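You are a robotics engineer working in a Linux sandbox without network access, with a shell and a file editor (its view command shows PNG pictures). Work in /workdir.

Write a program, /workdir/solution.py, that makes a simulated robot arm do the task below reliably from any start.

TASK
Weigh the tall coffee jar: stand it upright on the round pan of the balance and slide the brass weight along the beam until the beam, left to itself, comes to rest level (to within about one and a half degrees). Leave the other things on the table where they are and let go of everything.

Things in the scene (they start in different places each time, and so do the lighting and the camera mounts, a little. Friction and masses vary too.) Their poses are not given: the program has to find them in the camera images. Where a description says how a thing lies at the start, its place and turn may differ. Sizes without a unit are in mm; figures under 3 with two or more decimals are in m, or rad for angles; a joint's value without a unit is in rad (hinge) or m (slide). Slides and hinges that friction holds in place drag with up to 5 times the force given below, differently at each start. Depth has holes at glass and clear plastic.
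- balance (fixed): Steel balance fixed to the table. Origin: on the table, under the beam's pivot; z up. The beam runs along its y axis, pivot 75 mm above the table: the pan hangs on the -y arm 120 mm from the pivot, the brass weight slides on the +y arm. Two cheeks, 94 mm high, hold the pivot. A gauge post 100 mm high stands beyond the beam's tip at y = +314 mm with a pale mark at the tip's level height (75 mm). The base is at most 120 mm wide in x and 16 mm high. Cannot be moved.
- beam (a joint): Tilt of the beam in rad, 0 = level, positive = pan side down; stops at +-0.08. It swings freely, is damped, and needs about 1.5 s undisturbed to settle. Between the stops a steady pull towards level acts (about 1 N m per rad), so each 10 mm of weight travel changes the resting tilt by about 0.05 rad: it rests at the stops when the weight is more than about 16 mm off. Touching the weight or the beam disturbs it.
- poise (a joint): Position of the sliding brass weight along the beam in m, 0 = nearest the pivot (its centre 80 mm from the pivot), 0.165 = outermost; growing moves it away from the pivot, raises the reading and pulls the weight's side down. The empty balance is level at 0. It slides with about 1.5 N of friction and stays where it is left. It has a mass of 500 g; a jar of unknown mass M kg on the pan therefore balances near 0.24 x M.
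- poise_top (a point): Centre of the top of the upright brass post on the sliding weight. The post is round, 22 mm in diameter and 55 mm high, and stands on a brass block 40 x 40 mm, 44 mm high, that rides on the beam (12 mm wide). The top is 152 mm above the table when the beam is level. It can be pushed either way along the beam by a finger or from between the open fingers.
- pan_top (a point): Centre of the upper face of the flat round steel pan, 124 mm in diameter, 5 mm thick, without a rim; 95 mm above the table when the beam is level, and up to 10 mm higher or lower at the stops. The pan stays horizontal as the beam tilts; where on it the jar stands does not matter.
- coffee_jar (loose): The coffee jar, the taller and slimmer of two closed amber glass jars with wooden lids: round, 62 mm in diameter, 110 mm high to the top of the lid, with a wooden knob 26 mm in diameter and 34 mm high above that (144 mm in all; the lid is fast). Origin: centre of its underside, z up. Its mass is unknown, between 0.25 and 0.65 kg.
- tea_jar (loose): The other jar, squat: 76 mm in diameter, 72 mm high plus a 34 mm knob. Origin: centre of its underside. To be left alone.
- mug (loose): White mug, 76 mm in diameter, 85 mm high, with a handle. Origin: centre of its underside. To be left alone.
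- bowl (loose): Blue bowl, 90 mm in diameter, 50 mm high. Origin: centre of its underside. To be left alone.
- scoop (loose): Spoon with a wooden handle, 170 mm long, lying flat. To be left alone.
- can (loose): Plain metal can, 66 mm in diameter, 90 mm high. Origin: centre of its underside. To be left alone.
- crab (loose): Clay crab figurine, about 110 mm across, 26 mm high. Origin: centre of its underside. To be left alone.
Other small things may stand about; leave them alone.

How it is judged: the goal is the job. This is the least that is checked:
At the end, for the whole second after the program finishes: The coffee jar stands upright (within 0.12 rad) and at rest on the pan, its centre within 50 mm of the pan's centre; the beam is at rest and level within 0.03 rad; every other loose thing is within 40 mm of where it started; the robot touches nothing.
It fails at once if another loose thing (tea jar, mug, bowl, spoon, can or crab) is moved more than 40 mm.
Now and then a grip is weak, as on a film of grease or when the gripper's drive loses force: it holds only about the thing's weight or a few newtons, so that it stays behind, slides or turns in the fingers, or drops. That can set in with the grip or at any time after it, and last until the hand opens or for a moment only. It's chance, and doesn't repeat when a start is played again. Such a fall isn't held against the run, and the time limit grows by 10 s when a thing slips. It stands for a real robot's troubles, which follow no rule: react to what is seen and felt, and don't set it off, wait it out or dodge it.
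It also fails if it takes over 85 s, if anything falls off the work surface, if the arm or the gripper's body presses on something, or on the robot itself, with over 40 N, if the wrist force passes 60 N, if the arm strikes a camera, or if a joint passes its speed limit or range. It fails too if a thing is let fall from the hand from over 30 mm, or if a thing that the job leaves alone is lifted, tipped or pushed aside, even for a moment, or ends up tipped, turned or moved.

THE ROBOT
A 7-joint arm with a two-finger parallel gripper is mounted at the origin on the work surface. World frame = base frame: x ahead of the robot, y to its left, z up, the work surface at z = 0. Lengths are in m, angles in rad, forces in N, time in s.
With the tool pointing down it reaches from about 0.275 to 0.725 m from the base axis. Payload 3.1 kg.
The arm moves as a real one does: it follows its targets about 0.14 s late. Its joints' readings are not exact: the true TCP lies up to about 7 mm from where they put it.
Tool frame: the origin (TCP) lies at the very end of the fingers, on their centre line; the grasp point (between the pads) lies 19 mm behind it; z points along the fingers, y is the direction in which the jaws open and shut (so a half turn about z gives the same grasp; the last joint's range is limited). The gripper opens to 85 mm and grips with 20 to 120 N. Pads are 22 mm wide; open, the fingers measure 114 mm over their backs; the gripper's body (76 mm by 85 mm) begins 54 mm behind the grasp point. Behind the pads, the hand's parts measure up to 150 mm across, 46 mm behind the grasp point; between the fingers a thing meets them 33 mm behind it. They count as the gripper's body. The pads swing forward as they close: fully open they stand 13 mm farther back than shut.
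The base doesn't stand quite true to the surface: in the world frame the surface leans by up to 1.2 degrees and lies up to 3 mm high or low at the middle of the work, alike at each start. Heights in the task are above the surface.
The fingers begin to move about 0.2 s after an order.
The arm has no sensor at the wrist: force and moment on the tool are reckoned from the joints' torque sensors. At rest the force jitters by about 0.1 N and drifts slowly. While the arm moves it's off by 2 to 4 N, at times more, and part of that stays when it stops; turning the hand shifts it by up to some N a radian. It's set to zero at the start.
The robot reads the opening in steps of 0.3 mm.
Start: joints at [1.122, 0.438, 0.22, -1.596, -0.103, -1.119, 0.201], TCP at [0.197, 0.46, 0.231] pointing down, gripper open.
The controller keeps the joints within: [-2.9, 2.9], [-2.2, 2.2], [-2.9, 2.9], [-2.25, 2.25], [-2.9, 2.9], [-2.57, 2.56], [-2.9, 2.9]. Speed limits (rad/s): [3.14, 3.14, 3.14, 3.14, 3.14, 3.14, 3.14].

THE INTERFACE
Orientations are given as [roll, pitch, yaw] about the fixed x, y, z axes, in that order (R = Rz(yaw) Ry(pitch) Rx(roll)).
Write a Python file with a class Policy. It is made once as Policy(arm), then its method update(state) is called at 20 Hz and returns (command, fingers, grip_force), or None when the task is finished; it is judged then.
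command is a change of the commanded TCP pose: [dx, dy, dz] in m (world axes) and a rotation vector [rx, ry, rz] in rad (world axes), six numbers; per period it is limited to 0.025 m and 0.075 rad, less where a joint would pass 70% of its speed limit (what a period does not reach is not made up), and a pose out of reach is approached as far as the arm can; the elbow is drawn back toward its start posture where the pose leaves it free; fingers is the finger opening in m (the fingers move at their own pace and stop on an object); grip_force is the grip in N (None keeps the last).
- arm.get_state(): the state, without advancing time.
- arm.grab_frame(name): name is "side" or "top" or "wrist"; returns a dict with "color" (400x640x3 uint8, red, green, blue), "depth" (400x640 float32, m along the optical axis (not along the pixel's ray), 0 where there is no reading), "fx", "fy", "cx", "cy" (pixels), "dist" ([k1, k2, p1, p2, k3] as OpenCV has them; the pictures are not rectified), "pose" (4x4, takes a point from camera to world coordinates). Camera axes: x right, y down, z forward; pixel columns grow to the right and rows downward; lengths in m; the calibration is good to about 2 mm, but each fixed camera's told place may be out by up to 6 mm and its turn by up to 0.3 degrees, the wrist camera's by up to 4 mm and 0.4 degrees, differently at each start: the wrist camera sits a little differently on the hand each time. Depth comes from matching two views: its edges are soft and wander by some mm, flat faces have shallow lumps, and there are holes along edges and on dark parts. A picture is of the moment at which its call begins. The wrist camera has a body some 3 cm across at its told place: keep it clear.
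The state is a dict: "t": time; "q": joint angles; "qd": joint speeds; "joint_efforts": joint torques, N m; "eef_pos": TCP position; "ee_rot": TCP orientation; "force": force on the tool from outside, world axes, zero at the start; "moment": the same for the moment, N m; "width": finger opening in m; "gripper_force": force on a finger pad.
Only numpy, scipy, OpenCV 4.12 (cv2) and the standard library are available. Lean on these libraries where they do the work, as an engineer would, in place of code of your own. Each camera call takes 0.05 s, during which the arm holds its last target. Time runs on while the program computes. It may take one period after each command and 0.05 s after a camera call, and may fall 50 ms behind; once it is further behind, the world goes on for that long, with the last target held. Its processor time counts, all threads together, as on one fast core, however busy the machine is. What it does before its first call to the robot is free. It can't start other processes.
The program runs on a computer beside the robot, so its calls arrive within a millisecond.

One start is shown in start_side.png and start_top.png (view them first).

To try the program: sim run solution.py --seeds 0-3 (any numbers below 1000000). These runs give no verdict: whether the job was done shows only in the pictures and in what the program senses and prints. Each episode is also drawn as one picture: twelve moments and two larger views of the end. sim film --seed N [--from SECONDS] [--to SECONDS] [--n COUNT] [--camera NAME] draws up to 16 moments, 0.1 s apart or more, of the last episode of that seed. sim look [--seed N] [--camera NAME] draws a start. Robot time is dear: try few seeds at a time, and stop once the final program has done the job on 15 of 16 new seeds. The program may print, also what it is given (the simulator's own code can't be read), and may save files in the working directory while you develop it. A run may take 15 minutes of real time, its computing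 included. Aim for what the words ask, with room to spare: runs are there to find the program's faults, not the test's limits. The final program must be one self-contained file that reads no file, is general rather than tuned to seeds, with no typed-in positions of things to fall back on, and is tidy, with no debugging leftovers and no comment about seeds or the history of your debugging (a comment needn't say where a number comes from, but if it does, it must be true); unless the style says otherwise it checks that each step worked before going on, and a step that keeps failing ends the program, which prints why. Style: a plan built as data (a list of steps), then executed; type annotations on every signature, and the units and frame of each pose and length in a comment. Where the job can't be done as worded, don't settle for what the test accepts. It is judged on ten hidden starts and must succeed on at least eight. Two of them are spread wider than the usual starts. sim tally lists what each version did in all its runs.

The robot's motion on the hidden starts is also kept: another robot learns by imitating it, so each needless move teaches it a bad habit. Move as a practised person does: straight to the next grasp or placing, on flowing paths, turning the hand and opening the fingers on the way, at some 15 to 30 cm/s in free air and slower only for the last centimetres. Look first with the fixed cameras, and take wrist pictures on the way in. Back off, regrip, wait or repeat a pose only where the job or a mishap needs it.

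View /workdir/start_side.png

View /workdir/start_top.png

```bash
cd /workdir; ls -la; sim --help; sim run --help; sim look --help; nproc; python3 -V
```

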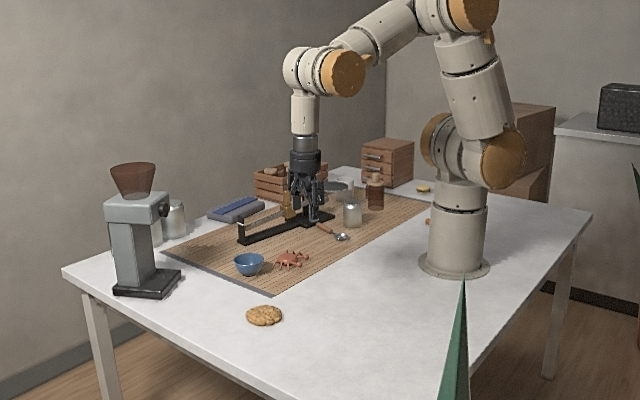

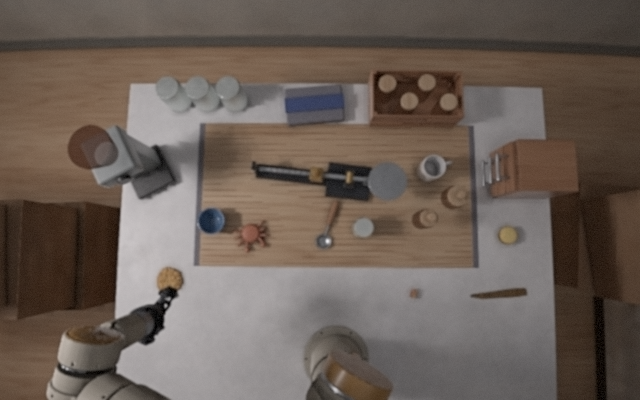

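```text
total 672
drwxr-xr-x  3 agent agent   4096 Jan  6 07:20 .
drwxr-xr-x 23 root  root    4096 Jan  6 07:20 ..
drwxr-xr-x  2 agent agent   4096 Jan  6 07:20 pics
-rw-r--r--  1 agent agent 359252 Jan  1  1970 start_side.png
-rw-r--r--  1 agent agent 314037 Jan  1  1970 start_top.png
usage: sim [-h] {run,look,film,tally} ...

positional arguments:
  {run,look,film,tally}

options:
  -h, --help            show this help message and exit
usage: sim run [-h] [--seeds SEEDS] [--film] program

positional arguments:
  program

options:
  -h, --help     show this help message and exit
  --seeds SEEDS
  --film
usage: sim look [-h] [--seed SEED] [--camera CAMERA]

options:
  -h, --help       show this help message and exit
  --seed SEED
  --camera CAMERA
4
Python 3.13.15
```

```bash
cd /workdir; mkdir -p data; cat > cap.py <<'E'
import numpy as np, pickle, os, time
class Policy:
    def __init__(s, arm):
        s.arm=arm
    def update(s, st):
        d={n:s.arm.grab_frame(n) for n in ("top","side","wrist")}
        d['st']=st
        d['top2']=s.arm.grab_frame('top')
        k=len(os.listdir('data'))
        pickle.dump(d,open(f'data/s{k}.pkl','wb'))
        print(k,st)
        for n in ("top","side","wrist"): print(n,{a:b for a,b in d[n].items() if a not in('color','depth')})
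        return None
E
sim run cap.py --seeds 0; ls data pics; sim tally; python3 -c "import matplotlib; print(1)"; python3 -c "import scipy,cv2;print(scipy.__version__)"
```

```text
seed 0: ran (1.5 s)
  peaks (forces smoothed over 0.04 s; joint_speed as a share of its limit): {'wrist_N': 0.24, 'joint_speed': 0.0}
  printed:
    0 {'t': 0.0, 'q': array([ 1.12251756,  0.43796898,  0.22063516, -1.60172658, -0.10166033,
           -1.11942236,  0.20130409]), 'qd': array([-0.00367186, -0.00124018, -0.00311614,  0.00013848, -0.00066991,
            0.00114262,  0.00062442]), 'joint_efforts': array([-1.16466941e+00, -8.72045046e+01, -3.52918055e+00,  2.11626913e+01,
           -1.90873187e+00,  3.58546633e-02,  1.27731972e-02]), 'eef_pos': array([0.19512469, 0.45705145, 0.22936202]), 'ee_rot': array([-3.14106245,  0.00627199,  1.16703134]), 'force': array([0., 0., 0.]), 'moment': array([-0.00160873, -0.00104058, -0.00241978]), 'gripper_force': 0.0, 'width': 0.085316}
    top {'fx': 367.9649771254139, 'fy': 367.9649771254139, 'cx': 325.04788195396236, 'cy': 206.1341272495157, 'dist': array([-0.05391083,  0.        ,  0.        ,  0.        ,  0.        ]), 'pose': array([[-0.00728314, -0.9943245 ,  0.10614025,  0.37941761],
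           [-0.99994469,  0.00643633, -0.00831859,  0.03670804],
           [ 0.00758823, -0.10619496, -0.99431637,  1.24841331],
           [ 0.        ,  0.        ,  0.        ,  1.        ]])}
    side {'fx': 535.1232856254123, 'fy': 535.1232856254123, 'cx': 318.40962608380005, 'cy': 199.80471067437287, 'dist': array([-0.1173472,  0.       ,  0.       ,  0.       ,  0.       ]), 'pose': array([[-0.77759082, -0.21910517,  0.5893602 , -0.58796089],
           [-0.62812441,  0.22820023, -0.7438981 ,  1.40309556],
           [ 0.02849979, -0.94863986, -0.31507171,  0.68685079],
           [ 0.        ,  0.        ,  0.        ,  1.        ]])}
    wrist {'fx': 341.2332990687173, 'fy': 341.2332990687173, 'cx': 327.56375599527354, 'cy': 206.74443663594707, 'dist': array([-0.04212078,  0.        ,  0.        ,  0.        ,  0.        ]), 'pose': array([[ 9.19623376e-01, -3.72443459e-01, -1.24814731e-01,
             2.33025271e-01],
           [-3.92801131e-01, -8.72239862e-01, -2.91384445e-01,
             5.27821221e-01],
           [-3.44153655e-04,  3.16991314e-01, -9.48428378e-01,
             3.71843592e-01],
           [ 0.00000000e+00,  0.00000000e+00,  0.00000000e+00,
             1.00000000e+00]])}
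1 run
data:
s0.pkl

pics:
version 1, cap.py: 1 runs, on seeds 0; peak wrist force 0 N, highest fall 0 mm, largest shift of a thing to be left alone 0 mm
The program as it stands hasn't run.
1.16.1
Traceback (most recent call last):
  File "<string>", line 1, in <module>
    import matplotlib; print(1)
    ^^^^^^^^^^^^^^^^^
ModuleNotFoundError: No module named 'matplotlib'
```

```bash
cd /workdir; sed -i '/print/d' cap.py; sim run cap.py --seeds 1-11 | tail -5; ls data pics
cat > v.py <<'E'
import pickle,numpy as np,cv2
ims=[]
for k in range(12):
    d=pickle.load(open(f'data/s{k}.pkl','rb'))
    ims.append(d['top']['color'][40:320,110:590,::-1])
cv2.imwrite('m.png',np.vstack([np.hstack(ims[i:i+3]) for i in range(0,12,3)]))
d=pickle.load(open('data/s0.pkl','rb'))
o=[]
for n in('top','side','wrist'):
    z=d[n]['depth'];lo,hi=np.percentile(z[z>0],[2,70 if n!='wrist' else 90])
    c=cv2.applyColorMap(np.clip((z-lo)/(hi-lo)*255,0,255).astype('u1'),cv2.COLORMAP_TURBO);c[z==0]=0
    o.append(np.hstack([d[n]['color'][...,::-1],c]))
cv2.imwrite('d.png',np.vstack(o))
E
python3 v.py
```

View /workdir/m.png

View /workdir/d.png

```text
seed 10: ran (1.5 s)
  peaks (forces smoothed over 0.04 s; joint_speed as a share of its limit): {'wrist_N': 0.24, 'joint_speed': 0.0}
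seed 11: ran (1.5 s)
  peaks (forces smoothed over 0.04 s; joint_speed as a share of its limit): {'wrist_N': 0.24, 'joint_speed': 0.0}
11 run
data:
s0.pkl
s1.pkl
s10.pkl
s11.pkl
s2.pkl
s3.pkl
s4.pkl
s5.pkl
s6.pkl
s7.pkl
s8.pkl
s9.pkl

pics:
```

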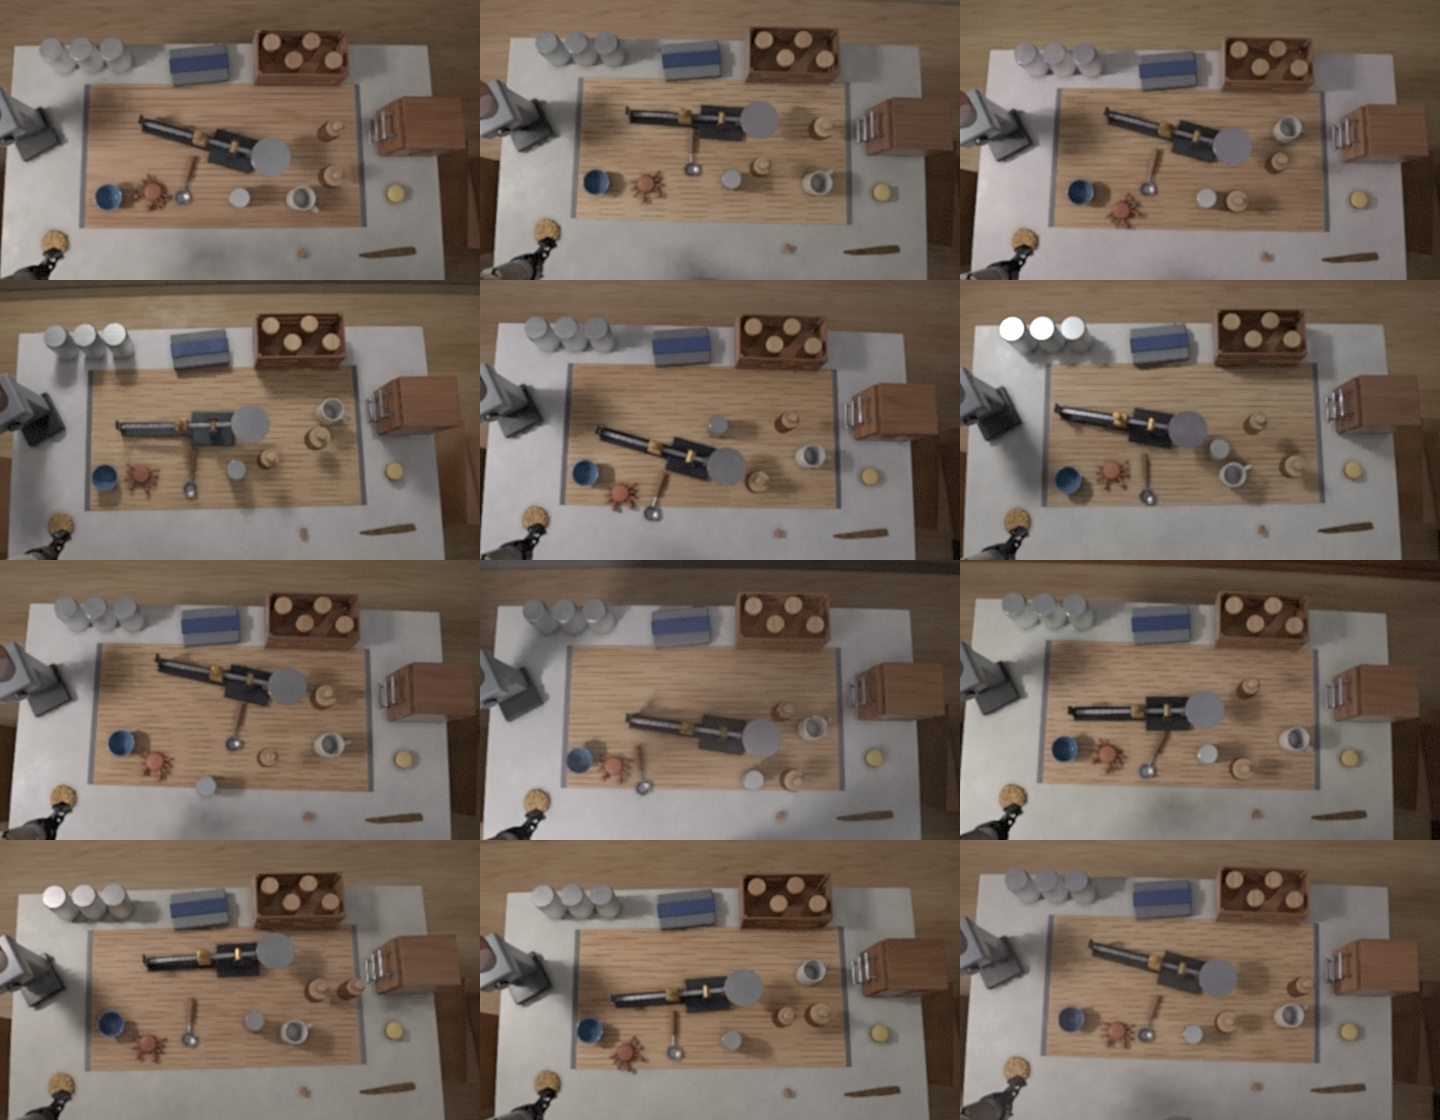

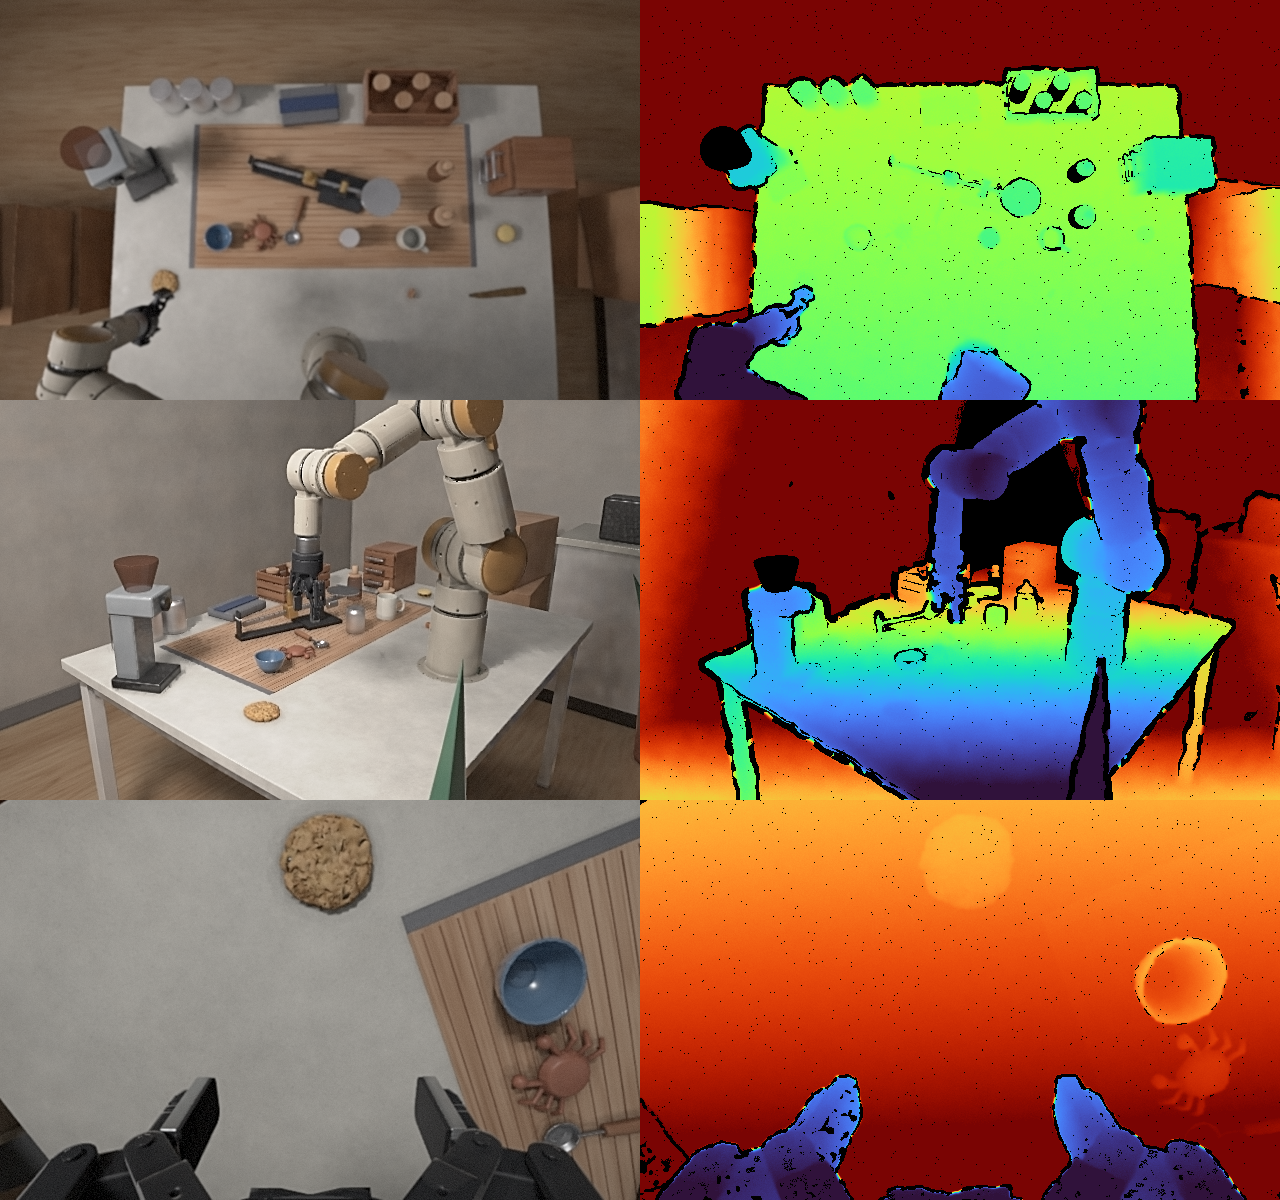

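```bash
cd /workdir; cat > u.py <<'E'
import pickle,numpy as np,cv2
def cloud(f):
    K=np.array([[f['fx'],0,f['cx']],[0,f['fy'],f['cy']],[0,0,1]])
    v,u=np.mgrid[:400,:640]
    n=cv2.undistortPoints(np.stack([u,v],-1).reshape(-1,1,2).astype('f4'),K,f['dist']).reshape(400,640,2)
    z=f['depth'];P=np.dstack([n*z[...,None],z])
    return P@f['pose'][:3,:3].T+f['pose'][:3,3], z>0
def cm(z,lo,hi,ok):
    c=cv2.applyColorMap(np.clip((z-lo)/(hi-lo)*255,0,255).astype('u1'),cv2.COLORMAP_TURBO);c[~ok]=0;return c
E
cat > v.py <<'E'
from u import *
o=[]
for k in range(12):
    d=pickle.load(open(f'data/s{k}.pkl','rb'))
    P,ok=cloud(d['top'])
    m=ok&(abs(P[...,2])<.02)&(P[...,0]>.2)&(P[...,0]<.75)&(abs(P[...,1])<.45)
    Q=P[m];A=np.c_[Q[:,:2]-[.5,0],np.ones(len(Q))];w=np.ones(len(Q),bool)
    for t in(.006,.004,.003,.003):
        c=np.linalg.lstsq(A[w],Q[w,2],rcond=None)[0];w=abs(A@c-Q[:,2])<t
    print(k,c.round(4),(A@c-Q[:,2])[w].std())
    h=P[...,2]-((P[...,0]-.5)*c[0]+P[...,1]*c[1]+c[2])
    if k<4:
      o.append(cv2.resize(np.hstack([d['top']['color'][110:280,220:500,::-1],cm(h,-.01,.16,ok)[110:280,220:500]]),None,fx=2.6,fy=2.6,interpolation=cv2.INTER_NEAREST))
cv2.imwrite('d.png',np.vstack(o))
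from scipy.spatial.transform import Rotation as R
for k in range(4):
    d=pickle.load(open(f'data/s{k}.pkl','rb'));s=d['st']
    T=np.eye(4);T[:3,:3]=R.from_euler('xyz',s['ee_rot']).as_matrix();T[:3,3]=s['eef_pos']
    print((np.linalg.inv(T)@d['wrist']['pose']).round(4), s['eef_pos'],s['ee_rot'])
E
python3 v.py
```

View /workdir/d.png

```text
0 [-0.0084 -0.0033  0.0016] 0.0016148156373417932
1 [-0.008  -0.0089  0.0108] 0.001627068073528268
2 [-0.0089 -0.0054 -0.0021] 0.0016228662098910459
3 [-0.0088 -0.0004  0.0019] 0.001627956167125864
4 [-0.0063 -0.0037  0.0041] 0.0016312976611132489
5 [-0.0087 -0.0043  0.0009] 0.0016151442107405832
6 [-0.0027 -0.0063  0.0008] 0.0016214647512487062
7 [-0.0079 -0.0094  0.0063] 0.0016310060750707458
8 [-0.0086 -0.0056  0.0097] 0.0016191803824727388
9 [-0.0072 -0.0054  0.0068] 0.0016304708013471527
10 [-0.0121 -0.007   0.0005] 0.0016472721459815875
11 [-0.0095 -0.0018  0.0102] 0.00162671407080854
[[ 1.000e-04 -9.504e-01 -3.110e-01  7.910e-02]
 [ 1.000e+00  0.000e+00  2.000e-04  7.000e-03]
 [-2.000e-04 -3.110e-01  9.504e-01 -1.430e-01]
 [ 0.000e+00  0.000e+00  0.000e+00  1.000e+00]] [0.19512469 0.45705145 0.22936202] [-3.14106245  0.00627199  1.16703134]
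[[ 1.000e-04 -9.504e-01 -3.110e-01  7.910e-02]
 [ 1.000e+00  0.000e+00  2.000e-04  7.000e-03]
 [-2.000e-04 -3.110e-01  9.504e-01 -1.430e-01]
 [ 0.000e+00  0.000e+00  0.000e+00  1.000e+00]] [0.1951236  0.45705256 0.22936051] [-3.14105893  0.00626955  1.16703162]
[[ 1.000e-04 -9.504e-01 -3.110e-01  7.910e-02]
 [ 1.000e+00  0.000e+00  2.000e-04  7.000e-03]
 [-2.000e-04 -3.110e-01  9.504e-01 -1.430e-01]
 [ 0.000e+00  0.000e+00  0.000e+00  1.000e+00]] [0.19512434 0.45705407 0.22936109] [-3.1410607   0.00626719  1.16704137]
[[ 1.000e-04 -9.504e-01 -3.110e-01  7.910e-02]
 [ 1.000e+00  0.000e+00  2.000e-04  7.000e-03]
 [-2.000e-04 -3.110e-01  9.504e-01 -1.430e-01]
 [ 0.000e+00  0.000e+00  0.000e+00  1.000e+00]] [0.19512477 0.45705187 0.22935978] [-3.14106219  0.00627004  1.16703661]
```

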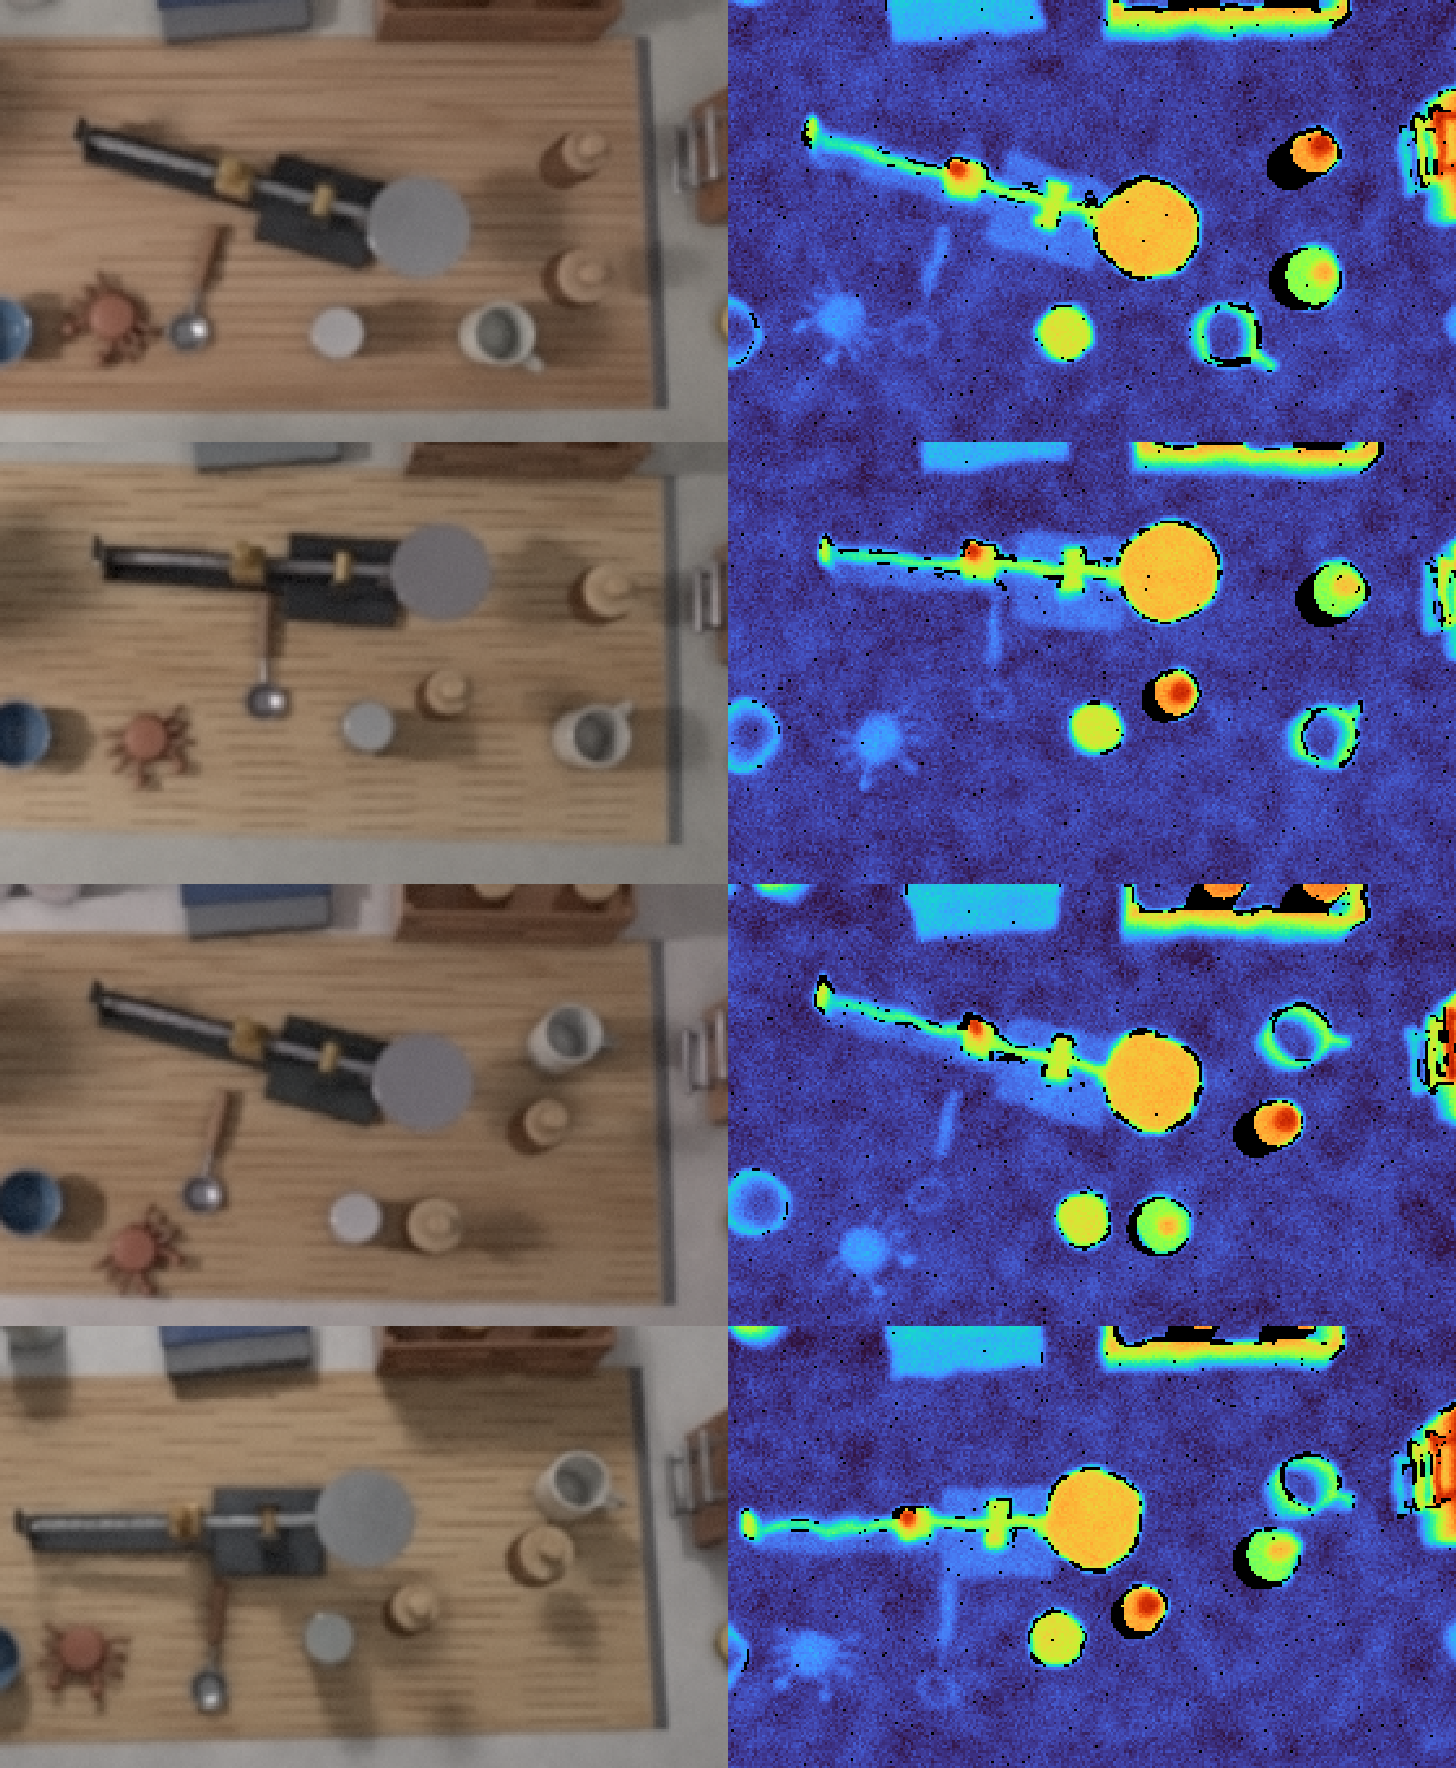

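```bash
cd /workdir; cat > p1.py <<'E'
import numpy as np, cv2
from scipy.spatial.transform import Rotation as R
CELL=.0025; X0,Y0=-.1,-.8; NX,NY=400,640
def cloud(f,step=1):
    K=np.array([[f['fx'],0,f['cx']],[0,f['fy'],f['cy']],[0,0,1]])
    z=f['depth'][::step,::step];v,u=np.nonzero(z>0)
    n=cv2.undistortPoints((np.c_[u,v]*step).reshape(-1,1,2).astype('f4'),K,f['dist']).reshape(-1,2)
    z=z[v,u][:,None]
    return np.c_[n*z,z]@f['pose'][:3,:3].T+f['pose'][:3,3]
def plane(P):
    Q=P[(abs(P[:,2])<.03)&(abs(P[:,0]-.47)<.25)&(abs(P[:,1])<.45)][::3]
    A=np.c_[Q[:,:2],np.ones(len(Q))];w=abs(Q[:,2]-np.median(Q[:,2]))<.012
    for t in(.006,.004,.003,.003):
        c=np.linalg.lstsq(A[w],Q[w,2],rcond=None)[0];w=abs(A@c-Q[:,2])<t
    return c
def hmap(P):
    ij=np.round((P[:,:2]-[X0,Y0])/CELL).astype(int)
    m=(ij>=0).all(1)&(ij<[NX,NY]).all(1)
    H=np.full((NX,NY),-1,'f4');np.maximum.at(H,tuple(ij[m].T),P[m,2])
    return np.where(H<-.5,cv2.dilate(H,np.ones((3,3))),H)
def share(mask,r0,r1):
    n=int(r1/CELL)+1;d=np.hypot(*np.mgrid[-n:n+1,-n:n+1])*CELL
    k=((d>=r0)&(d<=r1)).astype('f4');return cv2.filter2D(mask.astype('f4'),-1,k/k.sum())
def peak(S):
    ij=np.unravel_index(S.argmax(),S.shape);return np.array(ij)*CELL+[X0,Y0],S.max()
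def survey(f):
    P=cloud(f);c=plane(P);P[:,2]-=P[:,:2]@c[:2]+c[2];H=hmap(P)
    b=(H>.078)&(H<.113)
    pan,sp=peak(share(b,0,.056)-share(H>.06,.072,.082))
    for _ in range(3):
        Q=P[(np.linalg.norm(P[:,:2]-pan,axis=1)<.07)&(P[:,2]>.078)];h=np.median(Q[:,2]);pan=Q[abs(Q[:,2]-h)<.005,:2].mean(0)
    Q=P[(P[:,2]>.035)&(P[:,2]<.18)]-[*pan,0];d=np.hypot(Q[:,0],Q[:,1]);Q=Q[(d>.07)&(d<.445)]
    an=np.radians(np.arange(0,360,.5));s=np.arange(.07,.44,.005)
    ij=np.round((pan+s[:,None,None]*np.c_[np.cos(an),np.sin(an)]-[X0,Y0])/CELL).astype(int)
    hh=H[ij[...,0].clip(0,NX-1),ij[...,1].clip(0,NY-1)];sc=((hh>.035)&(hh<.18)).mean(0)
    a=an[sc.argmax()];u=np.array([np.cos(a),np.sin(a)])
    for _ in range(3):
        al=Q[:,:2]@u;ac=Q[:,:2]@[-u[1],u[0]];m=(al>0)&(abs(ac)<.024)
        a+=(al[m]@ac[m])/(al[m]@al[m]);u=np.array([np.cos(a),np.sin(a)])
    m&=(al>.17)&(al<.39);top=np.sort(Q[m,2])[-5];post=Q[m&(Q[:,2]>top-.015)].mean(0)+[*pan,0]
    S=share((H>.124)&(H<.155),0,.008)+share(abs(H-.11)<.008,.018,.027)-share(H>.095,.04,.05)
    jar,sj=peak(S)
    S2=S.copy();i,j=np.unravel_index(S.argmax(),S.shape);S2[i-15:i+15,j-15:j+15]=-1
    Q=P[(np.linalg.norm(P[:,:2]-jar,axis=1)<.038)&(P[:,2]>.102)];jar=Q[:,:2].mean(0)
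    return dict(c=c,pan=pan,h=h,sp=sp,yaw=a-np.pi/2,u=u,sb=sc.max(),post=post,r=(post[:2]-pan)@u-.12,jar=jar,sj=sj,second=peak(S2))
E
cat > v.py <<'E'
from p1 import *
import pickle,time
np.set_printoptions(precision=3,suppress=True,legacy='1.25')
for k in range(12):
    d=pickle.load(open(f'data/s{k}.pkl','rb'));t=time.time();s=survey(d['top']);t=time.time()-t
    print(k,{a:(np.round(b,3) if a!='second' else b) for a,b in s.items() if a not in 'cu'},round(t,2))
E
python3 v.py
cat > v2.py <<'E'
import pickle,numpy as np,cv2
o=[]
for k in range(12):
    d=pickle.load(open(f'data/s{k}.pkl','rb'));o.append(d['wrist']['color'][250:400,120:520,::-1])
cv2.imwrite('m.png',np.vstack([np.hstack(o[i:i+3]) for i in range(0,12,3)]))
E
python3 v2.py
```

View /workdir/m.png

```text
0 {'pan': array([ 0.527, -0.147]), 'h': 0.102, 'sp': 0.964, 'yaw': -0.298, 'sb': 0.986, 'post': array([0.597, 0.081, 0.132]), 'r': 0.118, 'jar': array([ 0.618, -0.35 ]), 'sj': 1.779, 'second': (array([0.598, 0.08 ]), 0.95574975)} 0.3
1 {'pan': array([ 0.636, -0.148]), 'h': 0.102, 'sp': 0.963, 'yaw': -0.049, 'sb': 1.0, 'post': array([0.649, 0.092, 0.131]), 'r': 0.121, 'jar': array([ 0.483, -0.153]), 'sj': 1.701, 'second': (array([ 0.898, -0.162]), 0.9656863)} 0.2
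2 {'pan': array([ 0.573, -0.137]), 'h': 0.102, 'sp': 0.971, 'yaw': -0.263, 'sb': 0.986, 'post': array([0.633, 0.081, 0.131]), 'r': 0.106, 'jar': array([ 0.519, -0.287]), 'sj': 1.73, 'second': (array([0.638, 0.083]), 0.8967937)} 0.22
3 {'pan': array([ 0.569, -0.071]), 'h': 0.102, 'sp': 0.96, 'yaw': -0.01, 'sb': 0.986, 'post': array([0.569, 0.156, 0.13 ]), 'r': 0.107, 'jar': array([ 0.453, -0.126]), 'sj': 1.691, 'second': (array([ 0.895, -0.148]), 0.97058827)} 0.19
4 {'pan': array([ 0.439, -0.072]), 'h': 0.103, 'sp': 0.974, 'yaw': -0.264, 'sb': 1.0, 'post': array([0.499, 0.163, 0.135]), 'r': 0.122, 'jar': array([ 0.592, -0.274]), 'sj': 1.696, 'second': (array([0.5  , 0.165]), 0.9999998)} 0.21
5 {'pan': array([ 0.542, -0.011]), 'h': 0.102, 'sp': 0.964, 'yaw': -0.182, 'sb': 1.0, 'post': array([0.583, 0.207, 0.133]), 'r': 0.102, 'jar': array([ 0.563, -0.232]), 'sj': 1.583, 'second': (array([0.585, 0.208]), 1.0049018)} 0.25
6 {'pan': array([ 0.632, -0.172]), 'h': 0.102, 'sp': 0.944, 'yaw': -0.193, 'sb': 0.946, 'post': array([0.68 , 0.055, 0.129]), 'r': 0.112, 'jar': array([ 0.402, -0.115]), 'sj': 1.725, 'second': (array([ 0.898, -0.16 ]), 0.9068628)} 0.24
7 {'pan': array([ 0.47 , -0.183]), 'h': 0.103, 'sp': 0.965, 'yaw': -0.134, 'sb': 1.0, 'post': array([0.5  , 0.059, 0.133]), 'r': 0.124, 'jar': array([ 0.557, -0.256]), 'sj': 1.73, 'second': (array([0.498, 0.06 ]), 1.0121886)} 0.23
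8 {'pan': array([ 0.555, -0.072]), 'h': 0.1, 'sp': 0.971, 'yaw': 0.035, 'sb': 1.0, 'post': array([0.545, 0.143, 0.134]), 'r': 0.096, 'jar': array([ 0.632, -0.213]), 'sj': 1.745, 'second': (array([0.547, 0.145]), 0.97787476)} 0.24
9 {'pan': array([ 0.686, -0.165]), 'h': 0.102, 'sp': 0.937, 'yaw': 0.027, 'sb': 1.0, 'post': array([0.678, 0.074, 0.133]), 'r': 0.119, 'jar': array([ 0.557, -0.415]), 'sj': 1.814, 'second': (array([0.68 , 0.075]), 0.8427397)} 0.23
10 {'pan': array([ 0.556, -0.107]), 'h': 0.103, 'sp': 0.958, 'yaw': 0.07, 'sb': 1.0, 'post': array([0.54 , 0.128, 0.135]), 'r': 0.115, 'jar': array([ 0.459, -0.239]), 'sj': 1.809, 'second': (array([ 0.898, -0.288]), 1.1429518)} 0.22
11 {'pan': array([ 0.572, -0.11 ]), 'h': 0.098, 'sp': 0.968, 'yaw': -0.243, 'sb': 1.0, 'post': array([0.624, 0.093, 0.135]), 'r': 0.09, 'jar': array([ 0.554, -0.386]), 'sj': 1.598, 'second': (array([0.628, 0.095]), 0.9999998)} 0.24
```

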